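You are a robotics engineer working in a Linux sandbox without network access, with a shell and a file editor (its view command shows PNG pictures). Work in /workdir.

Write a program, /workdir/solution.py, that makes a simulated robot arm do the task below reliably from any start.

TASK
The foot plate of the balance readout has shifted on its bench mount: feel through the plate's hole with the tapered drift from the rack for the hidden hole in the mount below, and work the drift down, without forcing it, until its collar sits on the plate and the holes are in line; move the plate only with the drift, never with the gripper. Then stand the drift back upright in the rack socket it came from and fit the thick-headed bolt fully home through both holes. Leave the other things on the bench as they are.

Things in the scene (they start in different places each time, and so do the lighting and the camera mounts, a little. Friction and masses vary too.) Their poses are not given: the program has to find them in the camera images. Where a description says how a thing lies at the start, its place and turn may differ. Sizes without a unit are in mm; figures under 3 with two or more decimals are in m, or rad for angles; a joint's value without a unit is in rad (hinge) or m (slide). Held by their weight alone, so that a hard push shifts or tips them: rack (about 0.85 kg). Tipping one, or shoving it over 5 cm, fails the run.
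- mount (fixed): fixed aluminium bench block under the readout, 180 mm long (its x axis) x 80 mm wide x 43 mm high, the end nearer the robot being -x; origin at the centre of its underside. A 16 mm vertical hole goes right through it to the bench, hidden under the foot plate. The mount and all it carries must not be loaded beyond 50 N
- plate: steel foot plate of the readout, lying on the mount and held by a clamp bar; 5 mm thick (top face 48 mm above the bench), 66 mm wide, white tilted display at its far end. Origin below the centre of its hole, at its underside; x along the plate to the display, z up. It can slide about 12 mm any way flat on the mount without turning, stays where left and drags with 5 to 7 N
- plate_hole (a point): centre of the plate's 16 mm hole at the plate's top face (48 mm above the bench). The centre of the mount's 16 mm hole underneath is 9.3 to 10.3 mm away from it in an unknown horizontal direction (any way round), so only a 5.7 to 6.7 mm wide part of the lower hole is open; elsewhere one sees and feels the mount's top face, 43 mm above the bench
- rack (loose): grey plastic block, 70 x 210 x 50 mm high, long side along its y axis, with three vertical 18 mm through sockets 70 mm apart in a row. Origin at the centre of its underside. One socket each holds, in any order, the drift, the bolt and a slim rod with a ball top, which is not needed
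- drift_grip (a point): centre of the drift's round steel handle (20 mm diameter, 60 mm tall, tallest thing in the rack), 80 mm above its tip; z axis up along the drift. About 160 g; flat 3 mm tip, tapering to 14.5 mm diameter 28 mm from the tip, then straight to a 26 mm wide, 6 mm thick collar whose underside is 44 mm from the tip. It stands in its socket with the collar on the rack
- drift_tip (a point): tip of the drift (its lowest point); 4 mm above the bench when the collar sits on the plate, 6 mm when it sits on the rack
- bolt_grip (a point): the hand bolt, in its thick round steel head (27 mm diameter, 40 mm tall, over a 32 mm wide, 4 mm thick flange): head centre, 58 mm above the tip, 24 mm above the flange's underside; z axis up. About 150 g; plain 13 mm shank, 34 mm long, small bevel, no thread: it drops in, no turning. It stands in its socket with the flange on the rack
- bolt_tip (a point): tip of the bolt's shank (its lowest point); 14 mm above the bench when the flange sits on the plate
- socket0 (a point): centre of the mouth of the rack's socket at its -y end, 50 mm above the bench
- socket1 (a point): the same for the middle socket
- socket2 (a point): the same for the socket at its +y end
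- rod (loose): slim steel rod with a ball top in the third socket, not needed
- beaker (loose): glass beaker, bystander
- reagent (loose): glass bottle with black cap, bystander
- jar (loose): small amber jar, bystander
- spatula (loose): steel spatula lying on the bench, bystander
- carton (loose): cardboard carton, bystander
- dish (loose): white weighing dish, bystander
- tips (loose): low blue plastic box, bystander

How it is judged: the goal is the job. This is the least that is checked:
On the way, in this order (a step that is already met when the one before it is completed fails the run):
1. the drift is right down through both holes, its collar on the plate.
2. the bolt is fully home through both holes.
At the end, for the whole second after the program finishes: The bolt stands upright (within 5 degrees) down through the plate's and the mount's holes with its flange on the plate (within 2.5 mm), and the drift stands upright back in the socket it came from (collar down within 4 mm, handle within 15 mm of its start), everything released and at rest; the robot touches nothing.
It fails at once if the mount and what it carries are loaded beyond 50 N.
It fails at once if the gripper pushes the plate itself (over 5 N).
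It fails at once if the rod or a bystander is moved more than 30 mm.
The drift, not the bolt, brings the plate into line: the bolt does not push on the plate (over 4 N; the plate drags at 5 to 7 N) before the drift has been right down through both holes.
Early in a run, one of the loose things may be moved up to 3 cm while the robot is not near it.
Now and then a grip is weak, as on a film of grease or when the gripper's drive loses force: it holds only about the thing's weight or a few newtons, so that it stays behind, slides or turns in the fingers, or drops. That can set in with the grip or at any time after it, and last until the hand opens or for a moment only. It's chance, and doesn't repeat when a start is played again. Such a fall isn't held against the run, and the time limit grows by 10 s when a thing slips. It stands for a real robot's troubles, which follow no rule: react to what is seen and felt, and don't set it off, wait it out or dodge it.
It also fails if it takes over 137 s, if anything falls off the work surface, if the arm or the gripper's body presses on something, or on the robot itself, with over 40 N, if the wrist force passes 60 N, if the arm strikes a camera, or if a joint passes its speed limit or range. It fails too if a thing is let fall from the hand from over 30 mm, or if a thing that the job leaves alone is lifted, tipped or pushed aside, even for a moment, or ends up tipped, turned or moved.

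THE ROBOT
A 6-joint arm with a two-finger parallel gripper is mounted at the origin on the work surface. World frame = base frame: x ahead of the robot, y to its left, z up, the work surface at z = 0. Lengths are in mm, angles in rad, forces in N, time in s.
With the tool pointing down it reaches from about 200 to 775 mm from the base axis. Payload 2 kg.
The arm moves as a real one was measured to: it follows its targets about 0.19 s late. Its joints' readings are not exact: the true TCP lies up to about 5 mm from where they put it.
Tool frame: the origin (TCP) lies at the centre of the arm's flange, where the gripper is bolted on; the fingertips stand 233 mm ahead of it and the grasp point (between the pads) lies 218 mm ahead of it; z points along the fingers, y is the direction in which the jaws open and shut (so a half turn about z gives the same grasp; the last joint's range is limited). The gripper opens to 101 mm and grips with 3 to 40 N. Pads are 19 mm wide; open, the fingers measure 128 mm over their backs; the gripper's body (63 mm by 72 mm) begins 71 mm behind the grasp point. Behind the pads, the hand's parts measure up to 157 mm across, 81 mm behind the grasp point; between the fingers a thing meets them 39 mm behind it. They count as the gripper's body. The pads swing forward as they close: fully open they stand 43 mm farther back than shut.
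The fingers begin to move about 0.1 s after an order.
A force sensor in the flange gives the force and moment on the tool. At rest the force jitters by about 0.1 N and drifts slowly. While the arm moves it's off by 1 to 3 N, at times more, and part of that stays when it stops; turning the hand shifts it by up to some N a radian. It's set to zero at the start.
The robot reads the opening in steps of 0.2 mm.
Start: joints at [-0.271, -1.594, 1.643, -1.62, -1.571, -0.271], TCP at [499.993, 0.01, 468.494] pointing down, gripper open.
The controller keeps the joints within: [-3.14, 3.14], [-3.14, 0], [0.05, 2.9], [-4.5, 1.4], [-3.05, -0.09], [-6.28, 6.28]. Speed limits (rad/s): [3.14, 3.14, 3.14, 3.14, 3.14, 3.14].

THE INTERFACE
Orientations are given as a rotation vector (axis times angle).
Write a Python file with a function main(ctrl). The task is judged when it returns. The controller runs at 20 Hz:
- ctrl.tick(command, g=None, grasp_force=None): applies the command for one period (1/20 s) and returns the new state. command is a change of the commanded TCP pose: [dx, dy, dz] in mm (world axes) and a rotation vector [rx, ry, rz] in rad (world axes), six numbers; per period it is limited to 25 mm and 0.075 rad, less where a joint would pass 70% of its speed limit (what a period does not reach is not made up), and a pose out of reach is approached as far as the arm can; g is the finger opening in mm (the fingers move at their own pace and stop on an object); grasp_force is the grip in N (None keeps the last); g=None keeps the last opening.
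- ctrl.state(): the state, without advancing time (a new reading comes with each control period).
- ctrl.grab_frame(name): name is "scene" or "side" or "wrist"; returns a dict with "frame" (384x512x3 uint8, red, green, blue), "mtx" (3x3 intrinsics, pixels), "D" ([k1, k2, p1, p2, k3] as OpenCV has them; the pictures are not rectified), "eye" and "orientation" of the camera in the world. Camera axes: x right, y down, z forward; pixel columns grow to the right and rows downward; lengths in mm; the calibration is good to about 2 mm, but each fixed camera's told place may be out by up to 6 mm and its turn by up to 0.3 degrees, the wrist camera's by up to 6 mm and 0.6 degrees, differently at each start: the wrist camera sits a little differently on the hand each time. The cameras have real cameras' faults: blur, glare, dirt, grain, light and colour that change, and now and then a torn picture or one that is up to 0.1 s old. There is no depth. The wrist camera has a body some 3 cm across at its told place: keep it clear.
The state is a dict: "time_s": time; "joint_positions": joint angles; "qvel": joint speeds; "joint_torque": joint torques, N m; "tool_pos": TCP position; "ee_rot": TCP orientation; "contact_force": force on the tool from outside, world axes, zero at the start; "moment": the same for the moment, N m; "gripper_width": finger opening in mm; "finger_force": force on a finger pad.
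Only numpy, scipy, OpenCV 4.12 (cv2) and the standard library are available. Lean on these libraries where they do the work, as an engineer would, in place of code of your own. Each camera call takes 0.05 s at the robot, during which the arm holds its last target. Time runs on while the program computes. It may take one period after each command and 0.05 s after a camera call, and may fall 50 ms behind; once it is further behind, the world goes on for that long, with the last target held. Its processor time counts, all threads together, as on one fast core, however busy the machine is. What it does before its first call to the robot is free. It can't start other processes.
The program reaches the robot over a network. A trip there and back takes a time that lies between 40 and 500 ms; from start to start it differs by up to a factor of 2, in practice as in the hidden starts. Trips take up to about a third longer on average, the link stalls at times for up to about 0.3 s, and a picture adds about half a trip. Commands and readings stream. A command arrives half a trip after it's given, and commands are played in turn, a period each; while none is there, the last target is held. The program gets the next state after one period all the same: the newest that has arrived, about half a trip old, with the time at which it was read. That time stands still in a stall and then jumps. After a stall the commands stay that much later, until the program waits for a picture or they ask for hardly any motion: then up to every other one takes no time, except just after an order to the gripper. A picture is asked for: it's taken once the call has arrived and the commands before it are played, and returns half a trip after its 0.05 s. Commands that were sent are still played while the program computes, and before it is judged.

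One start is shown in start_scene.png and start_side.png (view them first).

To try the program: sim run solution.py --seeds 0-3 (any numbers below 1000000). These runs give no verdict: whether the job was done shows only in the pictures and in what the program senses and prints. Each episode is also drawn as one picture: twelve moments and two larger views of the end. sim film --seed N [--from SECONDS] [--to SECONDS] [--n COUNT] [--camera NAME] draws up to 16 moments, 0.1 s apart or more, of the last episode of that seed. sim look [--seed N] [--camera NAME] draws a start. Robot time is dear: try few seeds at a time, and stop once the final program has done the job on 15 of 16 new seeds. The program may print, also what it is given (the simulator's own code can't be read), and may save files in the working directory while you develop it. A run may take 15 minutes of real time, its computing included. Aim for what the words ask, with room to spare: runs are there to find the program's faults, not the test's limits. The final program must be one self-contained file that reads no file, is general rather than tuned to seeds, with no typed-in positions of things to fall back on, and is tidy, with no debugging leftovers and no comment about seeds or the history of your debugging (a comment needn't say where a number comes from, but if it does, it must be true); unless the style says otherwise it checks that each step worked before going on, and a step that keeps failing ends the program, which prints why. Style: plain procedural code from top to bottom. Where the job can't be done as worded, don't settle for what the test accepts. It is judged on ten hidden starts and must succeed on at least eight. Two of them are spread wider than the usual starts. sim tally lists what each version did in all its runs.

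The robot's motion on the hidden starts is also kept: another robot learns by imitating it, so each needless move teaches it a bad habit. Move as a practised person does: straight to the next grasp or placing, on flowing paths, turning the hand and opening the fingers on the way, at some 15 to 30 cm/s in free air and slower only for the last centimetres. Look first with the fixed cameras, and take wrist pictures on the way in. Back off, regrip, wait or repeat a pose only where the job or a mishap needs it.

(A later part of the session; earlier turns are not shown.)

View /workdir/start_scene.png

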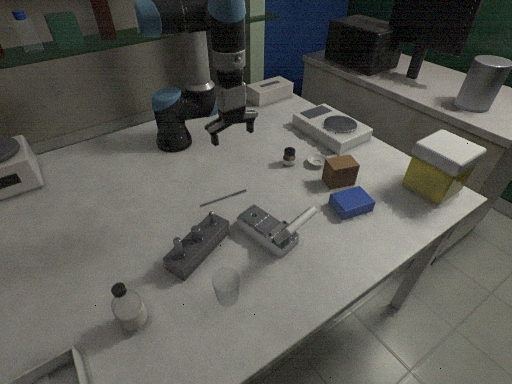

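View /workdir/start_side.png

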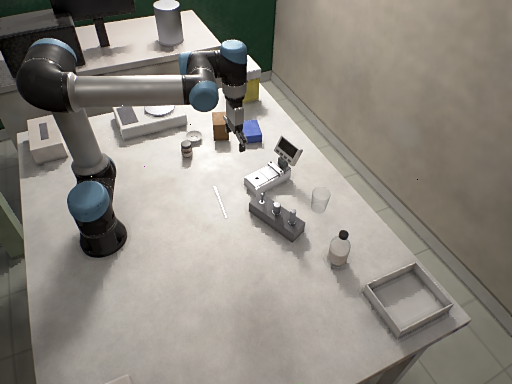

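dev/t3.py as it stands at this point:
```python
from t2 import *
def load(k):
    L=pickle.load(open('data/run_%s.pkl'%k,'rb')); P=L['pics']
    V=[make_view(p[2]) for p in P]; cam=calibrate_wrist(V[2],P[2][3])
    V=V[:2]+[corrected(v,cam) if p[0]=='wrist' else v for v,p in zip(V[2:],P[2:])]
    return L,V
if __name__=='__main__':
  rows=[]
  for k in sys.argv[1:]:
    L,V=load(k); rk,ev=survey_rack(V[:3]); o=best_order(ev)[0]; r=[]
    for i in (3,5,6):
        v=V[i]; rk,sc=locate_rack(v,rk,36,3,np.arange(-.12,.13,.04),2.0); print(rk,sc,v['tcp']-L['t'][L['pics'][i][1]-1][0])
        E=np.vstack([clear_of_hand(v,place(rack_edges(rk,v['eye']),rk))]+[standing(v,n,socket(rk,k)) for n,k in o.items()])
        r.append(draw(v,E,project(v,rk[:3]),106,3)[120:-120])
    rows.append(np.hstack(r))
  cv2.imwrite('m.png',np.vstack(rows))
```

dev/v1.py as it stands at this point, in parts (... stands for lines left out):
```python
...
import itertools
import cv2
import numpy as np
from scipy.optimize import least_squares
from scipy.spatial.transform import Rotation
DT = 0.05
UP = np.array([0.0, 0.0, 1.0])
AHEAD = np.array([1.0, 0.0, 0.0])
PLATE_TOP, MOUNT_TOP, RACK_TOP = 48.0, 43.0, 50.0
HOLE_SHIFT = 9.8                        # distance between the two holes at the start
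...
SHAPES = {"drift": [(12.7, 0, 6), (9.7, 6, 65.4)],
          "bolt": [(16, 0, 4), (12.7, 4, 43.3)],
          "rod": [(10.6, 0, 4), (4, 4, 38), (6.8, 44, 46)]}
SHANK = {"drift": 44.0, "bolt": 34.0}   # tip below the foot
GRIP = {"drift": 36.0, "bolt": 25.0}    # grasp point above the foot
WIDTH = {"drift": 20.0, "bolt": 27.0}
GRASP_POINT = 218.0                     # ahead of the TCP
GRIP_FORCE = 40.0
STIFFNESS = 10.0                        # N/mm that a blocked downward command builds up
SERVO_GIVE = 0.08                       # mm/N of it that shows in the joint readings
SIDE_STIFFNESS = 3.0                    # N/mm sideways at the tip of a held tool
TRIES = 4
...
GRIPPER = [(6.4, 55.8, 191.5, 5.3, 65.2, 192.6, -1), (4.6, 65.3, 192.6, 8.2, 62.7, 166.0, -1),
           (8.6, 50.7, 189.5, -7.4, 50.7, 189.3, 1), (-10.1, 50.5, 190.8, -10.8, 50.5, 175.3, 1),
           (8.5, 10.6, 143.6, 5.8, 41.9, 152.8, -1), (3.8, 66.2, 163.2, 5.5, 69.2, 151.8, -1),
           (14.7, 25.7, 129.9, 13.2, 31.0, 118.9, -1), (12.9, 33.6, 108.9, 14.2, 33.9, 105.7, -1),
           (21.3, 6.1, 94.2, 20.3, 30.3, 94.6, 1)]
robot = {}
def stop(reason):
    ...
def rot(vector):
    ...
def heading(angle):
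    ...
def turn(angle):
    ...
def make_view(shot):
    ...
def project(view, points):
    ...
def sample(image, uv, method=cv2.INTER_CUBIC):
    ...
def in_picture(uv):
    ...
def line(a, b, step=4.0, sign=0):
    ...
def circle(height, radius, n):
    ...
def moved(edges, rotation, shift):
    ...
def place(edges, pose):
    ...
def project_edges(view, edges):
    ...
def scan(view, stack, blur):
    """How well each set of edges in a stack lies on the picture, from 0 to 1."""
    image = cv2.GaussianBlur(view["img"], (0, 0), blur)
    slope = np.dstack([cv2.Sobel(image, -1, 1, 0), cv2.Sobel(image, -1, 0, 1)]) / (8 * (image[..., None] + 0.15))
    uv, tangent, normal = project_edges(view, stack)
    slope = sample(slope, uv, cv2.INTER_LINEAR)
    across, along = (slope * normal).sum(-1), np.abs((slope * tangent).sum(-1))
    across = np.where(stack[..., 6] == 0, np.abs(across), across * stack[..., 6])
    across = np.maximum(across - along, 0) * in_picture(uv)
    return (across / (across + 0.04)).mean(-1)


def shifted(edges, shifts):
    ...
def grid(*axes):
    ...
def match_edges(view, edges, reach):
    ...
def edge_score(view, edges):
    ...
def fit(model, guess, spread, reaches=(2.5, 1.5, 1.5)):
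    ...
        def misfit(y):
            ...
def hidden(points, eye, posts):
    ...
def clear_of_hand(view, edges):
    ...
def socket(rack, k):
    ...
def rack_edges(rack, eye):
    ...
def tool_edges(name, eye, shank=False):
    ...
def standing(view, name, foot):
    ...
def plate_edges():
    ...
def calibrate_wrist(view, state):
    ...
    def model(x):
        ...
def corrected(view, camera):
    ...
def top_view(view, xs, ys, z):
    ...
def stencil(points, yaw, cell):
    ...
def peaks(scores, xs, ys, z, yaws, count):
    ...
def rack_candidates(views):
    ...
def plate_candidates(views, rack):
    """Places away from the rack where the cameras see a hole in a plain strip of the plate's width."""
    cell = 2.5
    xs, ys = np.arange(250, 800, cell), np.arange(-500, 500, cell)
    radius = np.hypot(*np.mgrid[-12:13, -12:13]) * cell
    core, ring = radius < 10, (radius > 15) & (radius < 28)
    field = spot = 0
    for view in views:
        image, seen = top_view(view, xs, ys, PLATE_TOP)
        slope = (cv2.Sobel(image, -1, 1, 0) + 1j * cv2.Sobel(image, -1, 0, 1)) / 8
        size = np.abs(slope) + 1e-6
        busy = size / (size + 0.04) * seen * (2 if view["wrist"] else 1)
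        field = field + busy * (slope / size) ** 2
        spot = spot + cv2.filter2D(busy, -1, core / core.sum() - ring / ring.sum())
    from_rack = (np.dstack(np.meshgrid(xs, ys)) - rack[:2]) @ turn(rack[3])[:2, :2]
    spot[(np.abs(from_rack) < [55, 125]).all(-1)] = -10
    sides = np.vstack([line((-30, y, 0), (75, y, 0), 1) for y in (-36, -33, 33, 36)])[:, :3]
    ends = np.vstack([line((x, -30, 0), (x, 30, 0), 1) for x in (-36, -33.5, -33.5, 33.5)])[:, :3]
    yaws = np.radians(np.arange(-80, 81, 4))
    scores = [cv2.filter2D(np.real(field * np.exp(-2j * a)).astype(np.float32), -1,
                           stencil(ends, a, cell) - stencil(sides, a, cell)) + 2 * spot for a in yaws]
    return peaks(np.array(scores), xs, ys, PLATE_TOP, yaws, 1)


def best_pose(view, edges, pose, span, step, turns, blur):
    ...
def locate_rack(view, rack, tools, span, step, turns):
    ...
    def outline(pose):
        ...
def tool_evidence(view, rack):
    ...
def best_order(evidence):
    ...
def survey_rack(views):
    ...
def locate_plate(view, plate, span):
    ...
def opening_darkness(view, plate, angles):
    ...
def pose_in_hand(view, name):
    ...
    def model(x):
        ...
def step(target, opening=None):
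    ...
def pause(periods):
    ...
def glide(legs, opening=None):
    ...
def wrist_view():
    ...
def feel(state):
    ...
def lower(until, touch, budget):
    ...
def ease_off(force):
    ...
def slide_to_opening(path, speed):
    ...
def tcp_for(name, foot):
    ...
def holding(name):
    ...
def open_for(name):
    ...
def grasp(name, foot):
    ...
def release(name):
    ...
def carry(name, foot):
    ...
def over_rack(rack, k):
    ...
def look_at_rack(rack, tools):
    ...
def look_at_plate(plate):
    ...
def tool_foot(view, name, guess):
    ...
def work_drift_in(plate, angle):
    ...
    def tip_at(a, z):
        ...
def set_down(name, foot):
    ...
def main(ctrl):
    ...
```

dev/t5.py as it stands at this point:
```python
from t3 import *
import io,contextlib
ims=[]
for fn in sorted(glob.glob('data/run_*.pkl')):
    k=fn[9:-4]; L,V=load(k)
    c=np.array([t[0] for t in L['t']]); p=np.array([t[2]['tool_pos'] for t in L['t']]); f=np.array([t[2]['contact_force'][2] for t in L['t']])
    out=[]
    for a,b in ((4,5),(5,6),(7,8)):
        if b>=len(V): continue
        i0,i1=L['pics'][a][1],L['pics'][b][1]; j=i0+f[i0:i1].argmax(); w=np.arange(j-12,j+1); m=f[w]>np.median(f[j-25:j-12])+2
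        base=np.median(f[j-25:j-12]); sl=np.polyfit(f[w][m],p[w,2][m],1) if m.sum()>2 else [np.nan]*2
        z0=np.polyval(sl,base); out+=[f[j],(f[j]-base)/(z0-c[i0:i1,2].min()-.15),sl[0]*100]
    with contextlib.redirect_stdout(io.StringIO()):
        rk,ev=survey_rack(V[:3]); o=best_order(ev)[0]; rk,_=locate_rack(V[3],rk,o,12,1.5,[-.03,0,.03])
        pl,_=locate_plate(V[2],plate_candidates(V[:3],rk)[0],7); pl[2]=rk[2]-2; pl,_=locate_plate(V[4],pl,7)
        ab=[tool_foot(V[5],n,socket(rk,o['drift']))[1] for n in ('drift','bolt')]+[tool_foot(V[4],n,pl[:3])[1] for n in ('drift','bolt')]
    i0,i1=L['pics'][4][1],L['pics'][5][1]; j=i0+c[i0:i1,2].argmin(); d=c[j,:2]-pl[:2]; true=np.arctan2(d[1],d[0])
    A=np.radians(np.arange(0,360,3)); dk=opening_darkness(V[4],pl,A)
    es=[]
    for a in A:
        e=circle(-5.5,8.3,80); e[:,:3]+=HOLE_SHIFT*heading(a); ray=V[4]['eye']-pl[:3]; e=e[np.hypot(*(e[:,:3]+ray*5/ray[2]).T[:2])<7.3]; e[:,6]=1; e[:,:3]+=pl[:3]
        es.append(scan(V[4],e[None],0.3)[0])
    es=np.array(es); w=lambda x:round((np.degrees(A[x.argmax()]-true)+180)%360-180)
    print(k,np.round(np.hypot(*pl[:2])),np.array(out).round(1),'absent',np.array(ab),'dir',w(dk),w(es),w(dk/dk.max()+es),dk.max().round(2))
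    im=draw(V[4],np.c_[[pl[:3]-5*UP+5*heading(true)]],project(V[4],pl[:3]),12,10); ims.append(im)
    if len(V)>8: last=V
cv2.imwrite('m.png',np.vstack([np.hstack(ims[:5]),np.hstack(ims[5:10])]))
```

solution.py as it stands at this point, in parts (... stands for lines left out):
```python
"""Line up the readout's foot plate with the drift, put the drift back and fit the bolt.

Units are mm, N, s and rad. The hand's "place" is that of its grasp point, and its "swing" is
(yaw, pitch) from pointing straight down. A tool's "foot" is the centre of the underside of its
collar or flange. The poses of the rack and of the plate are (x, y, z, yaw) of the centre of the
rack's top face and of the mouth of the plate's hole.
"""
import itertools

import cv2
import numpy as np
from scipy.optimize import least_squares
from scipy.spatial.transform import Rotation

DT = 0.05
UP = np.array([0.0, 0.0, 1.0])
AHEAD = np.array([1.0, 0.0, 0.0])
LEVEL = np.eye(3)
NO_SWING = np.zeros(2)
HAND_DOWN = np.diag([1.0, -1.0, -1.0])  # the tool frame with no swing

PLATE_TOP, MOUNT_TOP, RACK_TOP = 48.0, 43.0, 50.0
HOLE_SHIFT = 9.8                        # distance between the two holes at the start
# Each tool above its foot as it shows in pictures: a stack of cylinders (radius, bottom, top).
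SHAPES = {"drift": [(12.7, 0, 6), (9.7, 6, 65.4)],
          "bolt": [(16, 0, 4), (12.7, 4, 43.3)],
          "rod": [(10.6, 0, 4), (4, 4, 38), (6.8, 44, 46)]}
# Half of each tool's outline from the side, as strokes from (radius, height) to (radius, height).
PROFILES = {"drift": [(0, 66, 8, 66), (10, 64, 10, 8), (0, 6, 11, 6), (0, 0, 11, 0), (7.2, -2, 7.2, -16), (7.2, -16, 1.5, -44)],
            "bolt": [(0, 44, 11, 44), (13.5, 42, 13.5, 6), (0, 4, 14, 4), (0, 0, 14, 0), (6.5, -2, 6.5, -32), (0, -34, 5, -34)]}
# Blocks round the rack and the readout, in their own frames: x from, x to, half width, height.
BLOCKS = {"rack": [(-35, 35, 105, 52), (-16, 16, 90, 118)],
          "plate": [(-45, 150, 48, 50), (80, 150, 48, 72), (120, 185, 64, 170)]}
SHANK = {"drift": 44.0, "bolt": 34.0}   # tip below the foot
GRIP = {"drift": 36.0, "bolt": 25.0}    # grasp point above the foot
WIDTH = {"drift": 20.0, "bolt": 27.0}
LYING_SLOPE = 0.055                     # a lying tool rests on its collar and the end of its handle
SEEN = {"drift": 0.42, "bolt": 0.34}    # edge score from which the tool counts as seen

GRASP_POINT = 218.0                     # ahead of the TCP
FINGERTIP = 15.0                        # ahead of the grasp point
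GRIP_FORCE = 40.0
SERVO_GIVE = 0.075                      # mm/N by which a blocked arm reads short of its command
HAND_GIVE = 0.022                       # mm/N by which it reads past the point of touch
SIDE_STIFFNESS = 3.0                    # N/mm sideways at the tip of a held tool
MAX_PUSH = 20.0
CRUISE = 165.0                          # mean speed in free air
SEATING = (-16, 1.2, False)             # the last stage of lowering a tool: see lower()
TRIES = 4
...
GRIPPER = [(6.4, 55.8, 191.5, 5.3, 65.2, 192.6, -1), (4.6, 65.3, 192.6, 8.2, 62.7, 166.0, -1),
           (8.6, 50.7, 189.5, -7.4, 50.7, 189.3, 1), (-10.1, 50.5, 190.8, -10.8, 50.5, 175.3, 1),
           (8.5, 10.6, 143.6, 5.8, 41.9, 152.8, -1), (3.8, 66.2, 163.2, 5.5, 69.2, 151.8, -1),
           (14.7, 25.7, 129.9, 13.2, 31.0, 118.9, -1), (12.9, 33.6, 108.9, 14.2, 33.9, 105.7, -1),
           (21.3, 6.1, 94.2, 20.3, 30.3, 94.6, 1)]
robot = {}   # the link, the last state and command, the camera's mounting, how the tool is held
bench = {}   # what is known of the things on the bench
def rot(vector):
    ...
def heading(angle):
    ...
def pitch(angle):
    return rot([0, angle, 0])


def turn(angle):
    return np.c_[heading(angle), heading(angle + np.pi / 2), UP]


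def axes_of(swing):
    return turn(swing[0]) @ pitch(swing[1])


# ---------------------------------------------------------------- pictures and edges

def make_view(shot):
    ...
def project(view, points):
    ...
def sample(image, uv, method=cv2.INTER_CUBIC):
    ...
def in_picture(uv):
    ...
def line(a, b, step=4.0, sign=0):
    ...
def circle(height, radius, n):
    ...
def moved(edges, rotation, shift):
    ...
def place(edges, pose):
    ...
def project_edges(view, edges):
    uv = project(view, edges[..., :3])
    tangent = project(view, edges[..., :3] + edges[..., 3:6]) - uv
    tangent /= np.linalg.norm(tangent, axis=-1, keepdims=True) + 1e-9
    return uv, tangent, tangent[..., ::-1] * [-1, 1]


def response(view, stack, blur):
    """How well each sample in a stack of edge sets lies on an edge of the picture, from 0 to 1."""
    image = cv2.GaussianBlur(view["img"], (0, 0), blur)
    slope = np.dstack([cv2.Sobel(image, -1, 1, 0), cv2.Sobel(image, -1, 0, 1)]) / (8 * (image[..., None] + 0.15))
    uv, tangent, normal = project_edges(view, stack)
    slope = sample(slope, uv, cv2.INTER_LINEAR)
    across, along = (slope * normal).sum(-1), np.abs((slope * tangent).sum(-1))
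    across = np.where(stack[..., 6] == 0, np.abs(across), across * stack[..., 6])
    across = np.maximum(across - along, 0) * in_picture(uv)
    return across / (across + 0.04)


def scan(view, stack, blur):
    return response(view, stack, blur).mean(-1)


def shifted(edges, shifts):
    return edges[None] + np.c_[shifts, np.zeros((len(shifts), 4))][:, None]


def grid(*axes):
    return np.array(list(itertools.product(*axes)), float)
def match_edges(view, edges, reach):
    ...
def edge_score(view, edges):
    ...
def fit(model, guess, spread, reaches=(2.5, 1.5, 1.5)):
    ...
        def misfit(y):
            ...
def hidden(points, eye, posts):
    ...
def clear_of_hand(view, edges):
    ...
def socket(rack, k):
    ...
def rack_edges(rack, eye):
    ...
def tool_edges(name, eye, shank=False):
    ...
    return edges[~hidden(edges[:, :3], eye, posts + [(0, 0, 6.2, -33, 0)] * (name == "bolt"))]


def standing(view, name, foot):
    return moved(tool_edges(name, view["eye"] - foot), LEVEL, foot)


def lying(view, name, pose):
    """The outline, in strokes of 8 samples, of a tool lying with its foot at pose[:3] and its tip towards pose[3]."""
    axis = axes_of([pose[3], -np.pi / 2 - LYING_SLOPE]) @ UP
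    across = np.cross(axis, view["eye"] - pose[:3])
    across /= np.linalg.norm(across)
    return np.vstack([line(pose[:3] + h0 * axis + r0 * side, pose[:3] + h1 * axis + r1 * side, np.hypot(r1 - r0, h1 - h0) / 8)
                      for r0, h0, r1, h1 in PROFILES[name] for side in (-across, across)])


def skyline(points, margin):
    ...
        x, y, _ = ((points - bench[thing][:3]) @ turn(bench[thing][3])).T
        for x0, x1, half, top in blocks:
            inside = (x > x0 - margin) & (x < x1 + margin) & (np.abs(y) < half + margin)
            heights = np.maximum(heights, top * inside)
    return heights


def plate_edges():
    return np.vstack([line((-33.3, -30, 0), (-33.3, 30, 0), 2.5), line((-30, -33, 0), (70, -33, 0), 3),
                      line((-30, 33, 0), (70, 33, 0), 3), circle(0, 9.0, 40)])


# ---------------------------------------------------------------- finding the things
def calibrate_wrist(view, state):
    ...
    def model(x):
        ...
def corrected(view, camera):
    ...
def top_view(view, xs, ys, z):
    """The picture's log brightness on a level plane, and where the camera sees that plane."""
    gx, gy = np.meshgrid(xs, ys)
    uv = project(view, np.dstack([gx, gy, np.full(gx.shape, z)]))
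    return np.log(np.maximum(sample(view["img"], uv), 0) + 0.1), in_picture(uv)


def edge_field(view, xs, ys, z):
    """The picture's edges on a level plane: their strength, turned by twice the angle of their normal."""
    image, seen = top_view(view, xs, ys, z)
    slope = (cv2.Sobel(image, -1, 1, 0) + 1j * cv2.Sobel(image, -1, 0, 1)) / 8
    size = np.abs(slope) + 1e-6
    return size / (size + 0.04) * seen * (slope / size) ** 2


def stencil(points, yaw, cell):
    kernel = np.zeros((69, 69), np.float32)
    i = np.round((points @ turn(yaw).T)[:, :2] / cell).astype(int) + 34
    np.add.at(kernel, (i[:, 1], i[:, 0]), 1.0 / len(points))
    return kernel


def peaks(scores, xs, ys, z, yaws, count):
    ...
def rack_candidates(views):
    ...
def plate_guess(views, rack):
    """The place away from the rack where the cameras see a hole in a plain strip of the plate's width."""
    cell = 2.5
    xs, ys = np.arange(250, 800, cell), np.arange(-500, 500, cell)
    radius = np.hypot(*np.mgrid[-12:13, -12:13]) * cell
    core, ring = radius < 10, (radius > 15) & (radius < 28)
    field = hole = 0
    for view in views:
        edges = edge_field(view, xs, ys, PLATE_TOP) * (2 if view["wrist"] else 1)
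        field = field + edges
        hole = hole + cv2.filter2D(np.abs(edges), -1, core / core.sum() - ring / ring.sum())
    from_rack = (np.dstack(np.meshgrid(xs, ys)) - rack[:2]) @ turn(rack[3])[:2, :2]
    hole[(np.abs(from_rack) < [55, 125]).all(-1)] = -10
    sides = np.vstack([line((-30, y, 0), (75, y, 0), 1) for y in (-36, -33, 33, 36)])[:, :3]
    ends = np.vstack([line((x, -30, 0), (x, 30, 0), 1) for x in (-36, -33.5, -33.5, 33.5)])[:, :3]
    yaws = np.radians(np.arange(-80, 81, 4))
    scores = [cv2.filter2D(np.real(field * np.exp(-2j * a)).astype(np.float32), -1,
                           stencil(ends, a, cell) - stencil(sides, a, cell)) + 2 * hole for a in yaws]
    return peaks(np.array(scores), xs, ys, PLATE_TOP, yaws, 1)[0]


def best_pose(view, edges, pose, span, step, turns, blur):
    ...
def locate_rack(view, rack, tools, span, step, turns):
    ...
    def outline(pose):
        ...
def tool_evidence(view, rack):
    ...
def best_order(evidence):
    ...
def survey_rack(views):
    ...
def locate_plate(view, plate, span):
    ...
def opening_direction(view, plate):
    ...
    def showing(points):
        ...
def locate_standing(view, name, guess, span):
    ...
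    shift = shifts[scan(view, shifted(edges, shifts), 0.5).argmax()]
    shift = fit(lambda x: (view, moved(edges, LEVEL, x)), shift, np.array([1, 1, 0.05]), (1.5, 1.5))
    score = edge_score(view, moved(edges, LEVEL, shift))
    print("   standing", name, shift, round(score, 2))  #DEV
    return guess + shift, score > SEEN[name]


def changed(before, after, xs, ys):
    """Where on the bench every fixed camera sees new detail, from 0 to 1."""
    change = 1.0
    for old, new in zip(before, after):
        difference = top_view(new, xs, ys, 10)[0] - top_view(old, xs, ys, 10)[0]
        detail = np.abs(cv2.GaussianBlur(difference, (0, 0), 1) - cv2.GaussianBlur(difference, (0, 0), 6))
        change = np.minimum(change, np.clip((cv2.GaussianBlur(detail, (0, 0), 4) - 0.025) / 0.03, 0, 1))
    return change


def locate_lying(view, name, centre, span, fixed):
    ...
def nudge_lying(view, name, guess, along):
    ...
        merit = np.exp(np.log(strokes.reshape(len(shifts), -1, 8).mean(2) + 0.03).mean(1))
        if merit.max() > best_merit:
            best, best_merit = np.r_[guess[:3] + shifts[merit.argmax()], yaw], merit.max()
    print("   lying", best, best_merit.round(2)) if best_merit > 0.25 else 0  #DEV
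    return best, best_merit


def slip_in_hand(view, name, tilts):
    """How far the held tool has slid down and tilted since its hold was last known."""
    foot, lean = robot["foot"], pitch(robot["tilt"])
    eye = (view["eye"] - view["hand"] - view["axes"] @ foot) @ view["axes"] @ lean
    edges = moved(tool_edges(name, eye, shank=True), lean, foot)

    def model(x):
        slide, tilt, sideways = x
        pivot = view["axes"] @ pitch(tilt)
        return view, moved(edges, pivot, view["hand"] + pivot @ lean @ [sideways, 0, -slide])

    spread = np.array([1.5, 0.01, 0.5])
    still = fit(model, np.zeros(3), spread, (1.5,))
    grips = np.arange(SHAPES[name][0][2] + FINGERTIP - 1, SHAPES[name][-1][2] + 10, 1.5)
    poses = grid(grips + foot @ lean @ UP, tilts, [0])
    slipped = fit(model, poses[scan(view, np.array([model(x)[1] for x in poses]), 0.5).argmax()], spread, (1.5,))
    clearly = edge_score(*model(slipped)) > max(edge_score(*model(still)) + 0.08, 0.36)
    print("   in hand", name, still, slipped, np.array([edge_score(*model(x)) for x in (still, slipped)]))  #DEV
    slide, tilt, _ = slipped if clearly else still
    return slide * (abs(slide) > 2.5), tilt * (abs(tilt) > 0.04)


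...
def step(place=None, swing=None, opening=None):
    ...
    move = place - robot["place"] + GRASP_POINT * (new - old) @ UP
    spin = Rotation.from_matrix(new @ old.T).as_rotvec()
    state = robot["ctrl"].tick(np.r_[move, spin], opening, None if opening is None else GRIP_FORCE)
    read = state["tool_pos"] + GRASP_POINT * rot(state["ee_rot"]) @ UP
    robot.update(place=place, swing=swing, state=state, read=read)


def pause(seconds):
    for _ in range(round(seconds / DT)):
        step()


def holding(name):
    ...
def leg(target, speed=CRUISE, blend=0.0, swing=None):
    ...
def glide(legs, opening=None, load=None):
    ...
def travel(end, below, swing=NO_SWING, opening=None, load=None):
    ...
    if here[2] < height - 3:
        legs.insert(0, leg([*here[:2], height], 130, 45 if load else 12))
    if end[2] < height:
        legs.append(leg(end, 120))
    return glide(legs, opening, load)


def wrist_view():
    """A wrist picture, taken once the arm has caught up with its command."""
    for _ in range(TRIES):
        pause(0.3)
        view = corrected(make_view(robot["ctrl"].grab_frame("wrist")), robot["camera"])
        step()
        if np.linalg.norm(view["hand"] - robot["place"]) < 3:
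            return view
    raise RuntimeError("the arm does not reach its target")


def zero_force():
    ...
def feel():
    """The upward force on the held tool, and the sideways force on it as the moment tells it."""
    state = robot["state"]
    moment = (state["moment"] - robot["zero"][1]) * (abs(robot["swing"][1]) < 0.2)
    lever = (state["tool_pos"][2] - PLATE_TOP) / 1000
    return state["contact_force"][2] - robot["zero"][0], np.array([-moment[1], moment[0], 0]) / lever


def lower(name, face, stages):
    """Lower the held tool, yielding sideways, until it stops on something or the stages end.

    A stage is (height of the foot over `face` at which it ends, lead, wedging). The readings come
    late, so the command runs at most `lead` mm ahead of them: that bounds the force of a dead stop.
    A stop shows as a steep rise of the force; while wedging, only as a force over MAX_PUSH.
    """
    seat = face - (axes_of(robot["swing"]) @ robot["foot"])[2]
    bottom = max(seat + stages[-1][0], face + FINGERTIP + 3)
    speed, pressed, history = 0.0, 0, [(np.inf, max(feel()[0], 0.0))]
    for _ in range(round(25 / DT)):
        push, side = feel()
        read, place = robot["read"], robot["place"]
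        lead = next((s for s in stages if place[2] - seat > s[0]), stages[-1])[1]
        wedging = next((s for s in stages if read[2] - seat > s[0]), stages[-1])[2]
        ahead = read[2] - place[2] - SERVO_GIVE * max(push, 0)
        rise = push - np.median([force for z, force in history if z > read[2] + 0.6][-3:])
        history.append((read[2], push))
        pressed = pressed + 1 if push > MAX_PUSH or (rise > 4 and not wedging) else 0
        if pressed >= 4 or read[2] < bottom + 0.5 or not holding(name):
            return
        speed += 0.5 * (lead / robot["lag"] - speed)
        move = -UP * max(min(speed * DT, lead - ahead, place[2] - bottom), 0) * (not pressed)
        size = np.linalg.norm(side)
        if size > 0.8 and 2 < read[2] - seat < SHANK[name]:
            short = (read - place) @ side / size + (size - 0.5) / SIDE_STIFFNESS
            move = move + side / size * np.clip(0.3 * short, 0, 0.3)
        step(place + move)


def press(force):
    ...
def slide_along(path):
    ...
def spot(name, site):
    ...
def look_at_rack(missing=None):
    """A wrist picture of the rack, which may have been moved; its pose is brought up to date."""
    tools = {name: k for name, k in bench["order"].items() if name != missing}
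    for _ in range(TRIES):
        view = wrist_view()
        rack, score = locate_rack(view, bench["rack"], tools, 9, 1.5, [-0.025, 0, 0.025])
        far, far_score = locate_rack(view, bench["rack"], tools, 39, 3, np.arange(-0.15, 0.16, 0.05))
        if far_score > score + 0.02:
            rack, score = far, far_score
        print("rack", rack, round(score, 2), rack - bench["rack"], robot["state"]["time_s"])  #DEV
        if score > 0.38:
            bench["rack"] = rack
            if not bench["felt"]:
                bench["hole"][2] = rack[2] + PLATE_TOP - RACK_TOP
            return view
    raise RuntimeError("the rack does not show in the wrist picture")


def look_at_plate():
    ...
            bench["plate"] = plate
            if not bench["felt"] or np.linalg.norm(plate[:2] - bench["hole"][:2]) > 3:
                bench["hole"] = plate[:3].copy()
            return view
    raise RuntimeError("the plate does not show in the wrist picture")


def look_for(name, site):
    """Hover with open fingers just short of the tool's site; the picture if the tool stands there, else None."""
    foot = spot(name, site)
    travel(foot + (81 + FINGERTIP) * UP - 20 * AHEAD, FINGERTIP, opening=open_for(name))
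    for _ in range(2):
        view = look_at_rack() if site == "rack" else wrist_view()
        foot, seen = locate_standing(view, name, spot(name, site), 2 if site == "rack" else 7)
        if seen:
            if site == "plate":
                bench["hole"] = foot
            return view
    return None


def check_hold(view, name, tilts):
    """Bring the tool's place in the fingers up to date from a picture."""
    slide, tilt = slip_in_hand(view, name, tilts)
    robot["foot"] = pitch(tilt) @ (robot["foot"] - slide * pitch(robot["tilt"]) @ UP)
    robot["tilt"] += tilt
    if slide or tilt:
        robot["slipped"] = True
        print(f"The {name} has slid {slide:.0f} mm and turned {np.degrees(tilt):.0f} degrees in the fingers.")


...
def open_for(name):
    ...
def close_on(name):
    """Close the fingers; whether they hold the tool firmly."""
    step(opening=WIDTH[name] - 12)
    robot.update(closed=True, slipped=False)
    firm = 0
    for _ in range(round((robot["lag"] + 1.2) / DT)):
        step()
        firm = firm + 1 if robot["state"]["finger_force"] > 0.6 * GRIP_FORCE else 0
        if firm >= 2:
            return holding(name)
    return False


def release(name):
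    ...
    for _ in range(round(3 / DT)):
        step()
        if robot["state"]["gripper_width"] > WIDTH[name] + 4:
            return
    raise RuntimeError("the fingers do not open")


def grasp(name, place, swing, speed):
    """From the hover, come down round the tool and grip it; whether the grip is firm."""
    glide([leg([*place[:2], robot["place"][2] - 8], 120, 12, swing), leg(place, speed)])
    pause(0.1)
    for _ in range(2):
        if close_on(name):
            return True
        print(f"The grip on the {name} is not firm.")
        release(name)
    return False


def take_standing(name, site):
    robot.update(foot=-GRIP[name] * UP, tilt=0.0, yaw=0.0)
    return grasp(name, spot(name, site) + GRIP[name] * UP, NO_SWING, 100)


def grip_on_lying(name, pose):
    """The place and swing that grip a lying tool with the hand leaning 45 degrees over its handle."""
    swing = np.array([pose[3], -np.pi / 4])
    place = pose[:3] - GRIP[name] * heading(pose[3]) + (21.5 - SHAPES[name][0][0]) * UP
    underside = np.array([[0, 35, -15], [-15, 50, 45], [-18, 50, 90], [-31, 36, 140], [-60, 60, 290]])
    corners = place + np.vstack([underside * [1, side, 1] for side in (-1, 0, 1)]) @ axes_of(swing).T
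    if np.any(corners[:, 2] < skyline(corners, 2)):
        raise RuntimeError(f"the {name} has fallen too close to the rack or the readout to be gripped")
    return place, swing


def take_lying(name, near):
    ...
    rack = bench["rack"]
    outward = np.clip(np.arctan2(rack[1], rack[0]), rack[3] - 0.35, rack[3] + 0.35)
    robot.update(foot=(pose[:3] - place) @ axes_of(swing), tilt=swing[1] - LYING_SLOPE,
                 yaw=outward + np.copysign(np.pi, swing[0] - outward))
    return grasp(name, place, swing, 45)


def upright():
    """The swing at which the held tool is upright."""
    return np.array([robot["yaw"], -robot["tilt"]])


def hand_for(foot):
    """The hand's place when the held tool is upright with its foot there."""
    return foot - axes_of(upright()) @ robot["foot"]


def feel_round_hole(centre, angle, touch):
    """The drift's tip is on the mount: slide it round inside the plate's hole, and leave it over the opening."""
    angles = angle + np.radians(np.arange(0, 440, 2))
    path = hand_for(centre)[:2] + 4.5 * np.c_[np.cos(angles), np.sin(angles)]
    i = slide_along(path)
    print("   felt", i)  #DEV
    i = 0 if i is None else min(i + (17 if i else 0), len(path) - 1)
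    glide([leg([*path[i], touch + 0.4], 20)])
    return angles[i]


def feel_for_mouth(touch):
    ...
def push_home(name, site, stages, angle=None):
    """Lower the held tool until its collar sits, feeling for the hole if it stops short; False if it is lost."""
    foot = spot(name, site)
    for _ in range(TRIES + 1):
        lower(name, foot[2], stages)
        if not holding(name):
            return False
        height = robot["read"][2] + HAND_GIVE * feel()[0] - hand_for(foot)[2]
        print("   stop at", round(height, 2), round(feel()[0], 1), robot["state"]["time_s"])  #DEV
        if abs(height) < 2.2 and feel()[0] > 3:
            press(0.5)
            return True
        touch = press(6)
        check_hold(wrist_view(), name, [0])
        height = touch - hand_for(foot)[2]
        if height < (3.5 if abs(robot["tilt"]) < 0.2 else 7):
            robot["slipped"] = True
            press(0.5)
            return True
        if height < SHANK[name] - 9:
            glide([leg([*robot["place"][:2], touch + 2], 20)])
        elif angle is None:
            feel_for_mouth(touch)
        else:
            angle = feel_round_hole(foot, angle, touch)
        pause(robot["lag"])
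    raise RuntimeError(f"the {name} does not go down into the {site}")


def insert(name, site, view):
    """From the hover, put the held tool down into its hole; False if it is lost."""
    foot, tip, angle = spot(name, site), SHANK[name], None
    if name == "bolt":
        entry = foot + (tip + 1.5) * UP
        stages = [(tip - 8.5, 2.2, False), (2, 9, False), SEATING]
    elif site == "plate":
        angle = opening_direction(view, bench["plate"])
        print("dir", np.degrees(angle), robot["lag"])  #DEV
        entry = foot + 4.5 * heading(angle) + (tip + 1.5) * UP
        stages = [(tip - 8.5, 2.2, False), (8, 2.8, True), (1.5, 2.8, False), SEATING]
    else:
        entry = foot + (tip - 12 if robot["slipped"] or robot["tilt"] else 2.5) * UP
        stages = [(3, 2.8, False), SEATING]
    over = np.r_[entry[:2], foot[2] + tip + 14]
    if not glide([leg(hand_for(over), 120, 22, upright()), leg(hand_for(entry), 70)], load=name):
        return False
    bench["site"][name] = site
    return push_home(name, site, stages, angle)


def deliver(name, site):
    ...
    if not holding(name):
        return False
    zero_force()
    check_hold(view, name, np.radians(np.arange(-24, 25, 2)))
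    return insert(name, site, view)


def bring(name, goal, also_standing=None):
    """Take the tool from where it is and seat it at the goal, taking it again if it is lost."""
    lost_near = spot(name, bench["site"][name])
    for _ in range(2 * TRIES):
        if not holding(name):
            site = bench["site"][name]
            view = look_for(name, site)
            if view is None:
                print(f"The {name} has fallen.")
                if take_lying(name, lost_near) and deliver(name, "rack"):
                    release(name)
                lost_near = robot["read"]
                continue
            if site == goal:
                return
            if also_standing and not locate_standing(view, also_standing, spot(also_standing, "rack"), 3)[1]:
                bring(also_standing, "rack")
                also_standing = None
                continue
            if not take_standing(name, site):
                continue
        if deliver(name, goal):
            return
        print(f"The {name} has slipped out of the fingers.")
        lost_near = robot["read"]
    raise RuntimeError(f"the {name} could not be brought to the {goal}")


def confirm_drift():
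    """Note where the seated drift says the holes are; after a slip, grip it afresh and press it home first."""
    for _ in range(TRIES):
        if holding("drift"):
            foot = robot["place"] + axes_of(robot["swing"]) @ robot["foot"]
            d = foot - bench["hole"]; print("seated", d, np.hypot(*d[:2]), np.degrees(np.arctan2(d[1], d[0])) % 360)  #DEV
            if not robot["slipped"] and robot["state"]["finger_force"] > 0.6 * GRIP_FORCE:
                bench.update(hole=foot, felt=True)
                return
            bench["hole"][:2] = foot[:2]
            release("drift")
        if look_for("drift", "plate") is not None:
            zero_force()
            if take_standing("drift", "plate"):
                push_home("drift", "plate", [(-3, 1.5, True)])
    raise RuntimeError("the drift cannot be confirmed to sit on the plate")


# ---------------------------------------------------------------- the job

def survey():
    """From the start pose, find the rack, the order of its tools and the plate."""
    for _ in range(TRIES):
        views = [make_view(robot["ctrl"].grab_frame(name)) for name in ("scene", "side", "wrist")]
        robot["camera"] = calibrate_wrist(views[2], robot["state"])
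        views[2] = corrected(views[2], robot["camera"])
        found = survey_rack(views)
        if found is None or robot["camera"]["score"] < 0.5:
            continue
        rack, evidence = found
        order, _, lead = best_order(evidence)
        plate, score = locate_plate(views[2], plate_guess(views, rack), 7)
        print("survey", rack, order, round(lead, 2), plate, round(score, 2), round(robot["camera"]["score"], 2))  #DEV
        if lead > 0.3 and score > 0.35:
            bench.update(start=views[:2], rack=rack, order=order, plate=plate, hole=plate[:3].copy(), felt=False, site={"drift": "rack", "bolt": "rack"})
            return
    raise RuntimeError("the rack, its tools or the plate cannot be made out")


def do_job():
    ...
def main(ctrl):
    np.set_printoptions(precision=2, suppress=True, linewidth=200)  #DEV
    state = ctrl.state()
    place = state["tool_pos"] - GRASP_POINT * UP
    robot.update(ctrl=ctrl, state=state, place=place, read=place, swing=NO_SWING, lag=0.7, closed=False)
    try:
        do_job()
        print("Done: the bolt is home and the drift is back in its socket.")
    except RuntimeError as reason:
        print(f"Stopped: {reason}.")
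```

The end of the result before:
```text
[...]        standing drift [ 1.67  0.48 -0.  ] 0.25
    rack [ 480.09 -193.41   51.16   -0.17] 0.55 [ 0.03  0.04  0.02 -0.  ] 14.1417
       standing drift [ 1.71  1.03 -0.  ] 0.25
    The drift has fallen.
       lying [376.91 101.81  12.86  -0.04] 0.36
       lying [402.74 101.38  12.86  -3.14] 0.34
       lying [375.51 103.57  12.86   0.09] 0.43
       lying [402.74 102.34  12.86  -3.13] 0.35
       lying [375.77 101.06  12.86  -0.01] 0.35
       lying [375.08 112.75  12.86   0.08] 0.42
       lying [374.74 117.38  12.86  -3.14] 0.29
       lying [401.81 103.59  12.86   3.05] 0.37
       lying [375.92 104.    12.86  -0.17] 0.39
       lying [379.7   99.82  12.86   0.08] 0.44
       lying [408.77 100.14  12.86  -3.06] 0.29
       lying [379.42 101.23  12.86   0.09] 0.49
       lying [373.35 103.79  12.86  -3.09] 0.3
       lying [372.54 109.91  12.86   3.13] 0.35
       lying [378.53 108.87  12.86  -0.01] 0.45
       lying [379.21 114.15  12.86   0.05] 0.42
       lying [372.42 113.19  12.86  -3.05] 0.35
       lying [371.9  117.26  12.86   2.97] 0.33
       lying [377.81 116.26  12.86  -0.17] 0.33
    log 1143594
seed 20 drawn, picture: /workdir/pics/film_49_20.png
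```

```bash
cd /workdir; cp solution.py dev/v3_with_pickup.py; python3 - <<'E'
import re
s=open('solution.py').read()
def rep(a,b):
    global s
    assert s.count(a)==1,(s.count(a),a)
    s=s.replace(a,b)
def between(a,b,new=''):
    global s
    i=s.index(a); j=s.index(b,i); s=s[:i]+new+s[j:]
between("Units are mm",'"""\nimport','''Units are mm, N, s and rad. The hand's "place" is that of its grasp point. It points straight down,
and only takes a "lean" about the jaws' axis to right a tool that has turned in the fingers. A tool's
"foot" is the centre of the underside of its collar or flange. The poses of the rack and of the plate
are (x, y, z, yaw) of the centre of the rack's top face and of the mouth of the plate's hole.
''')
rep("NO_SWING = np.zeros(2)\n",""); rep("the tool frame with no swing","the tool frame with no lean")
between("# Half of each tool's outline","SHANK = {")
between("LYING_SLOPE =","SEEN = {")
between("def axes_of","# ------")
between("def lying(","def plate_edges")
between("def changed(","def slip_in_hand")
between("def grip_on_lying","def upright")
between("def response(","    image = cv2.GaussianBlur(view",'''def scan(view, stack, blur):
    """How well each set of edges in a stack lies on the picture, from 0 to 1."""
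''')
between("    return across / (across + 0.04)\n","def shifted","    return (across / (across + 0.04)).mean(-1)\n\n\n")
between("def step(","def pause(",'''def step(place=None, lean=None, opening=None):
    """One control period towards a pose of the hand."""
    place = robot["place"] if place is None else np.array(place, float)
    lean = robot["lean"] if lean is None else lean
    move = place - robot["place"] + GRASP_POINT * (pitch(lean) - pitch(robot["lean"])) @ UP
    state = robot["ctrl"].tick(np.r_[move, 0, lean - robot["lean"], 0], opening, None if opening is None else GRIP_FORCE)
    read = state["tool_pos"] + GRASP_POINT * rot(state["ee_rot"]) @ UP
    robot.update(place=place, lean=lean, state=state, read=read)


''')
between("def leg(","def wrist_view",'''def leg(target, speed, blend=0.0, lean=None):
    """A stretch of a glide at a mean speed; the next one sets off `blend` mm before this one ends."""
    return target, speed, blend, lean


def glide(legs, opening=None, load=None):
    """Flow through the legs. If the tool `load` is lost on the way, brake and return False."""
    u = np.linspace(0, 1, 201)
    ease = u ** 3 * (10 - 15 * u + 6 * u * u)
    start = here = np.r_[robot["place"], robot["lean"]]
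    begin, plan = 0.0, []
    for target, speed, blend, lean in legs:
        move = np.r_[target, here[3] if lean is None else lean] - here
        length = np.linalg.norm(move[:3])
        duration = max(length / speed, 0.35 + 0.04 * np.sqrt(length), abs(move[3]) / 0.4)
        plan.append((move, begin, duration))
        begin += duration * (1 if abs(move[3]) > 0.1 else np.interp(1 - blend / (length + 1e-6), ease, u))
        here = here + move
    end = max(begin + duration for _, begin, duration in plan)
    t, rate, path, lags = 0.0, 1.0, [], []
    while t < end and rate > 0:
        t += rate * DT
        pose = start + sum(move * np.interp((t - begin) / duration, u, ease) for move, begin, duration in plan)
        step(pose[:3], pose[3], None if path else opening)
        path.append(pose[:3])
        if np.linalg.norm(robot["read"] - start[:3]) > 15:
            lags.append(len(path) - 1 - np.linalg.norm(path - robot["read"], axis=1).argmin())
        if load and not holding(load):
            rate -= 0.125
    if len(lags) > 10:
        robot["lag"] = np.clip(DT * np.median(lags), 0.3, 1.0)
    return not load or holding(load)


def clear_height(a, b):
    """The height that clears the tools, and the readout's display if it is near the way from a to b."""
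    x, y, _ = ((np.linspace(a, b, 50) - bench["plate"][:3]) @ turn(bench["plate"][3])).T
    near_display = np.any((x > DISPLAY_FROM - 45) & (np.abs(y) < DISPLAY_HALF_WIDTH + 45))
    return (DISPLAY_TOP if near_display else RACK_TOP + SHAPES["drift"][-1][2]) + 14


def travel(end, below, lean=0.0, opening=None, load=None):
    """Go to `end` over everything on the bench, with something reaching `below` the grasp point."""
    here = robot["place"]
    height = clear_height(here, end) + below
    legs = [leg([*end[:2], max(height, end[2])], CRUISE, 45, lean)]
    if here[2] < height - 3:
        legs.insert(0, leg([*here[:2], max(height, end[2])], 130, 45 if load else 12))
    if end[2] < height:
        legs.append(leg(end, 120))
    return glide(legs, opening, load)


''')
rep("HOLE_SHIFT = 9.8 ","DISPLAY_FROM, DISPLAY_HALF_WIDTH, DISPLAY_TOP = 120.0, 64.0, 170.0  # along, across and above the plate\nHOLE_SHIFT = 9.8 ")
rep("# along, across and above the plate","# from the hole; over the bench")
rep('pause(0.3)','pause(0.35)'); rep('robot["place"]) < 3:','robot["place"]) < 1.6:')
rep('(state["moment"] - robot["zero"][1]) * (abs(robot["swing"][1]) < 0.2)','(state["moment"] - robot["zero"][1]) * (abs(robot["lean"]) < 0.1)')
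rep('seat = face - (axes_of(robot["swing"]) @ robot["foot"])[2]','seat = hand_for(face * UP)[2]')
between("def grasp(","def feel_round_hole",'''def grasp(name, site):
    """From the hover, come down round the standing tool and grip it; whether the grip is firm."""
    place = spot(name, site) + GRIP[name] * UP
    glide([leg([*place[:2], robot["place"][2] - 8], 120, 12), leg(place, 100)])
    pause(0.1)
    robot.update(foot=-GRIP[name] * UP, tilt=0.0, slipped=False)
    for _ in range(2):
        if close_on(name):
            return True
        print(f"The grip on the {name} is not firm.")
        release(name)
    return False


''')
rep("robot.update(closed=True, slipped=False)",'robot["closed"] = True')
rep("def leg(",'''def hand_for(foot):
    """The hand's place when it holds the tool upright with its foot there."""
    return foot - pitch(-robot["tilt"]) @ robot["foot"]


def leg(''')
s=s.replace("upright()",'-robot["tilt"]')
rep('''        if height < (3.5 if abs(robot["tilt"]) < 0.2 else 7):''','''        if height < 3.5:''')
rep('robot["slipped"] or robot["tilt"] else','robot["slipped"] else')
between("def bring(","# ---------------------------------------------------------------- the job",'''def bring(name, goal, also_standing=None):
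    """Take the tool from where it is and seat it at the goal, taking it again if it is lost."""
    lost = False
    for _ in range(TRIES + 1):
        if not holding(name):
            site = bench["site"][name]
            view, seen = look_for(name, site)
            if lost and not seen:
                raise RuntimeError(f"the {name} has fallen and no longer stands in the {site}")
            if lost and site == goal:
                return
            if also_standing and not locate_standing(view, also_standing, spot(also_standing, "rack"), 3)[1]:
                if not look_for(also_standing, "rack")[1]:
                    raise RuntimeError(f"the {also_standing} does not stand in its socket")
                also_standing = None
                continue
            if not grasp(name, site):
                continue
        if deliver(name, goal):
            return
        print(f"The {name} has slipped out of the fingers.")
        lost = True
    raise RuntimeError(f"the {name} could not be brought to the {goal}")


def confirm_drift():
    """Note where the seated drift says the holes are; after a slip, grip it afresh and press it home first."""
    for _ in range(TRIES):
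        if holding("drift"):
            foot = robot["place"] - hand_for(np.zeros(3))
            if not robot["slipped"] and robot["state"]["finger_force"] > 0.6 * GRIP_FORCE:
                moved_by = np.linalg.norm(foot[:2] - bench["plate"][:2])
                print(f"The drift is down to its collar, {moved_by:.1f} mm from where the plate's hole was.")
                bench.update(hole=foot, felt=True)
                return
            bench["hole"][:2] = foot[:2]
            release("drift")
        if not look_for("drift", "plate")[1]:
            raise RuntimeError("the drift does not stand in the plate")
        zero_force()
        if grasp("drift", "plate"):
            push_home("drift", "plate", [(-3, 0.8, True)])
    raise RuntimeError("the drift cannot be confirmed to sit on the plate")


''')
between("def look_for(","def check_hold",'''def look_for(name, site):
    """Hover with open fingers just short of the tool's site; the picture, and whether the tool stands there."""
    travel(spot(name, site) + (81 + FINGERTIP) * UP - 20 * AHEAD, FINGERTIP, opening=open_for(name))
    for _ in range(2):
        view = look_at_rack() if site == "rack" else wrist_view()
        foot, seen = locate_standing(view, name, spot(name, site), 2 if site == "rack" else 7)
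        if seen:
            if site == "plate":
                bench["hole"] = foot
            break
    return view, seen


''')
between("def edge_field","def stencil")
rep('''        edges = edge_field(view, xs, ys, PLATE_TOP) * (2 if view["wrist"] else 1)
        field = field + edges
        hole = hole + cv2.filter2D(np.abs(edges), -1, core / core.sum() - ring / ring.sum())
''','''        image, seen = top_view(view, xs, ys, PLATE_TOP)
        slope = (cv2.Sobel(image, -1, 1, 0) + 1j * cv2.Sobel(image, -1, 0, 1)) / 8
        size = np.abs(slope) + 1e-6
        busy = size / (size + 0.04) * seen * (2 if view["wrist"] else 1)
        field = field + busy * (slope / size) ** 2  # edge strength, turned by twice the angle of the normal
        hole = hole + cv2.filter2D(busy, -1, core / core.sum() - ring / ring.sum())
''')
rep("start=views[:2], ","")
rep("swing=NO_SWING, lag","lean=0.0, lag")
rep('''    for _ in range(TRIES):
        view = wrist_view()
        plate, score = locate_plate(view, np.r_[bench["hole"], bench["plate"][3]], 7)''','''    for _ in range(TRIES):
        view = wrist_view()
        plate, score = locate_plate(view, np.r_[bench["hole"], bench["plate"][3]], 12)''')
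rep('''        plate, score = locate_plate(views[2], plate_guess(views, rack), 7)
''','''        guess = plate_guess(views, rack)
        for view in views[::-1]:
            plate, score = locate_plate(view, guess, 7)
            if score > 0.4:
                break
''')
rep("lead > 0.3 and score > 0.35","lead > 0.3 and score > 0.4")
rep('''    return rot([0, angle, 0])
''','''    return rot([0, angle, 0])
''')
s=re.sub(r'\n{4,}','\n\n\n',s)
open('solution.py','w').write(s)
E
grep -n "swing\|axes_of\|lying" solution.py
cat > dev/t7.py <<'E'
from t3 import *
import solution as S,io,contextlib,time
rng=np.random.default_rng(0)
def handle(v,n,foot,span):
    E=clear_of_hand(v,standing(v,n,foot)); ax=np.arange(-span,span+.1); sh=grid(ax,ax,[0]); s=sh[scan(v,shifted(E,sh),.5).argmax()]
    s=fit(lambda x:(v,moved(E,LEVEL,x)),s,np.array([1,1,.05]),(1.5,1.5)); E=moved(E,LEVEL,s); top=E[E[:,2]>foot[2]+SHAPES[n][-1][2]-1]
    return [edge_score(v,E),scan(v,E[None],.3)[0],scan(v,top[None],.3)[0]]
PD,AD,PB,AB=[],[],[],[]
for fn in sorted(glob.glob('data/run_*.pkl')):
    k=fn[9:-4]; L,V=load(k)
    if len(V)!=9: continue
    rk,ev=survey_rack(V[:3]); o=best_order(ev)[0]; rk,_=locate_rack(V[3],rk,o,12,1.5,[-.03,0,.03])
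    g=plate_guess(V[:3],rk); fx=[locate_plate(v,g,7) for v in V[:3]]; pl=fx[2][0].copy(); pl[2]=rk[2]-2; pl,_=locate_plate(V[4],pl,12); p2,_=locate_plate(V[7],pl,12)
    errs=[]
    for i,tools in ((3,o),(5,{n:o[n] for n in('bolt','rod')}),(6,o)):
        ref,_=locate_rack(V[i],rk,tools,4,1,[0])
        for _ in range(3):
            a=rng.uniform(0,6.3); st=rk+np.r_[34*heading(a),rng.uniform(-.15,.15)]
            r1,s1=locate_rack(V[i],st,tools,9,1.5,[-.025,0,.025]); r2,s2=locate_rack(V[i],st,tools,39,3,np.arange(-.15,.16,.05))
            errs.append(np.linalg.norm(((r2 if s2>s1+.02 else r1)-ref)[:2]))
    PD+=[handle(V[3],'drift',socket(rk,o['drift']),2),handle(V[6],'drift',socket(rk,o['drift']),3)]; AD+=[handle(V[5],'drift',socket(rk,o['drift']),2),handle(V[7],'drift',p2[:3],7)]
    PB+=[handle(V[6],'bolt',socket(rk,o['bolt']),2),handle(V[8],'bolt',p2[:3],2)]; AB+=[handle(V[5],'bolt',socket(rk,o['drift']),2),handle(V[7],'bolt',p2[:3],7)]
    disp=grid([120,185],np.arange(-64,65,8),[0])@turn(pl[3]).T+pl[:3]
    f=np.array([t[2]['contact_force'][2] for t in L['t']]); z=np.array([t[2]['tool_pos'][2] for t in L['t']]); i0,i1=L['pics'][4][1],L['pics'][5][1]; j=i0+z[i0:i1].argmin(); m=(z[i0:j]>z[j]+3)
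    print(k,'moved-rack err %.1f'%max(errs),'fixed plate',np.array([x[1] for x in fx]),np.array([np.linalg.norm((x[0]-pl)[:2]) for x in fx]),'display gap %.0f'%np.linalg.norm(disp[:,:2]-socket(rk,2)[:2],axis=1).min(),'wedge %.1f'%(f[i0:j][m].max()-f[i0]))
for n,A in (('drift present',PD),('absent',AD),('bolt present',PB),('absent',AB)): print(n,np.min(A,0),np.median(A,0),np.max(A,0))
E
OMP_NUM_THREADS=1 python3 dev/t7.py
```

```text
1123759 moved-rack err 0.0 fixed plate [0.7  0.73 0.76] [10.92  9.79  2.63] display gap 440 wedge 6.8
1126169 moved-rack err 2.1 fixed plate [0.66 0.41 0.67] [5.19 9.13 2.4 ] display gap 409 wedge 8.6
1133375 moved-rack err 4.9 fixed plate [0.64 0.59 0.56] [6.62 8.59 2.24] display gap 179 wedge 5.7
1134634 moved-rack err 0.2 fixed plate [0.71 0.66 0.68] [1.07 5.69 1.81] display gap 334 wedge 8.1
1134944 moved-rack err 2.7 fixed plate [0.68 0.73 0.64] [14.2  16.08  0.61] display gap 113 wedge 6.1
1137332 moved-rack err 0.0 fixed plate [0.59 0.66 0.59] [8.48 8.11 0.95] display gap 213 wedge 8.4
1137872 moved-rack err 0.0 fixed plate [0.67 0.4  0.57] [1.38 6.91 0.8 ] display gap 506 wedge 7.7
1138978 moved-rack err 0.0 fixed plate [0.74 0.56 0.67] [ 8.62 15.67  1.24] display gap 352 wedge 6.9
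1146633 moved-rack err 0.0 fixed plate [0.63 0.73 0.62] [9.56 5.16 1.51] display gap 322 wedge 7.7
1149965 moved-rack err 0.1 fixed plate [0.76 0.74 0.65] [3.49 1.72 0.95] display gap 332 wedge 8.2
1150142 moved-rack err 0.1 fixed plate [0.58 0.7  0.6 ] [10.63 14.    0.44] display gap 276 wedge 7.8
1150207 moved-rack err 0.1 fixed plate [0.77 0.49 0.59] [8.3  5.9  0.84] display gap 105 wedge 8.1
1156502 moved-rack err 0.0 fixed plate [0.65 0.61 0.68] [5.51 7.73 1.67] display gap 214 wedge 8.4
1163422 moved-rack err 0.2 fixed plate [0.73 0.65 0.64] [7.69 5.25 0.57] display gap 261 wedge 7.0
drift present [0.47 0.36 0.38] [0.57 0.47 0.59] [0.67 0.71 0.78]
absent [0.22 0.18 0.08] [0.28 0.25 0.18] [0.37 0.38 0.29]
bolt present [0.4  0.28 0.2 ] [0.51 0.45 0.63] [0.68 0.72 0.83]
absent [0.16 0.11 0.04] [0.22 0.21 0.17] [0.29 0.27 0.25]
```

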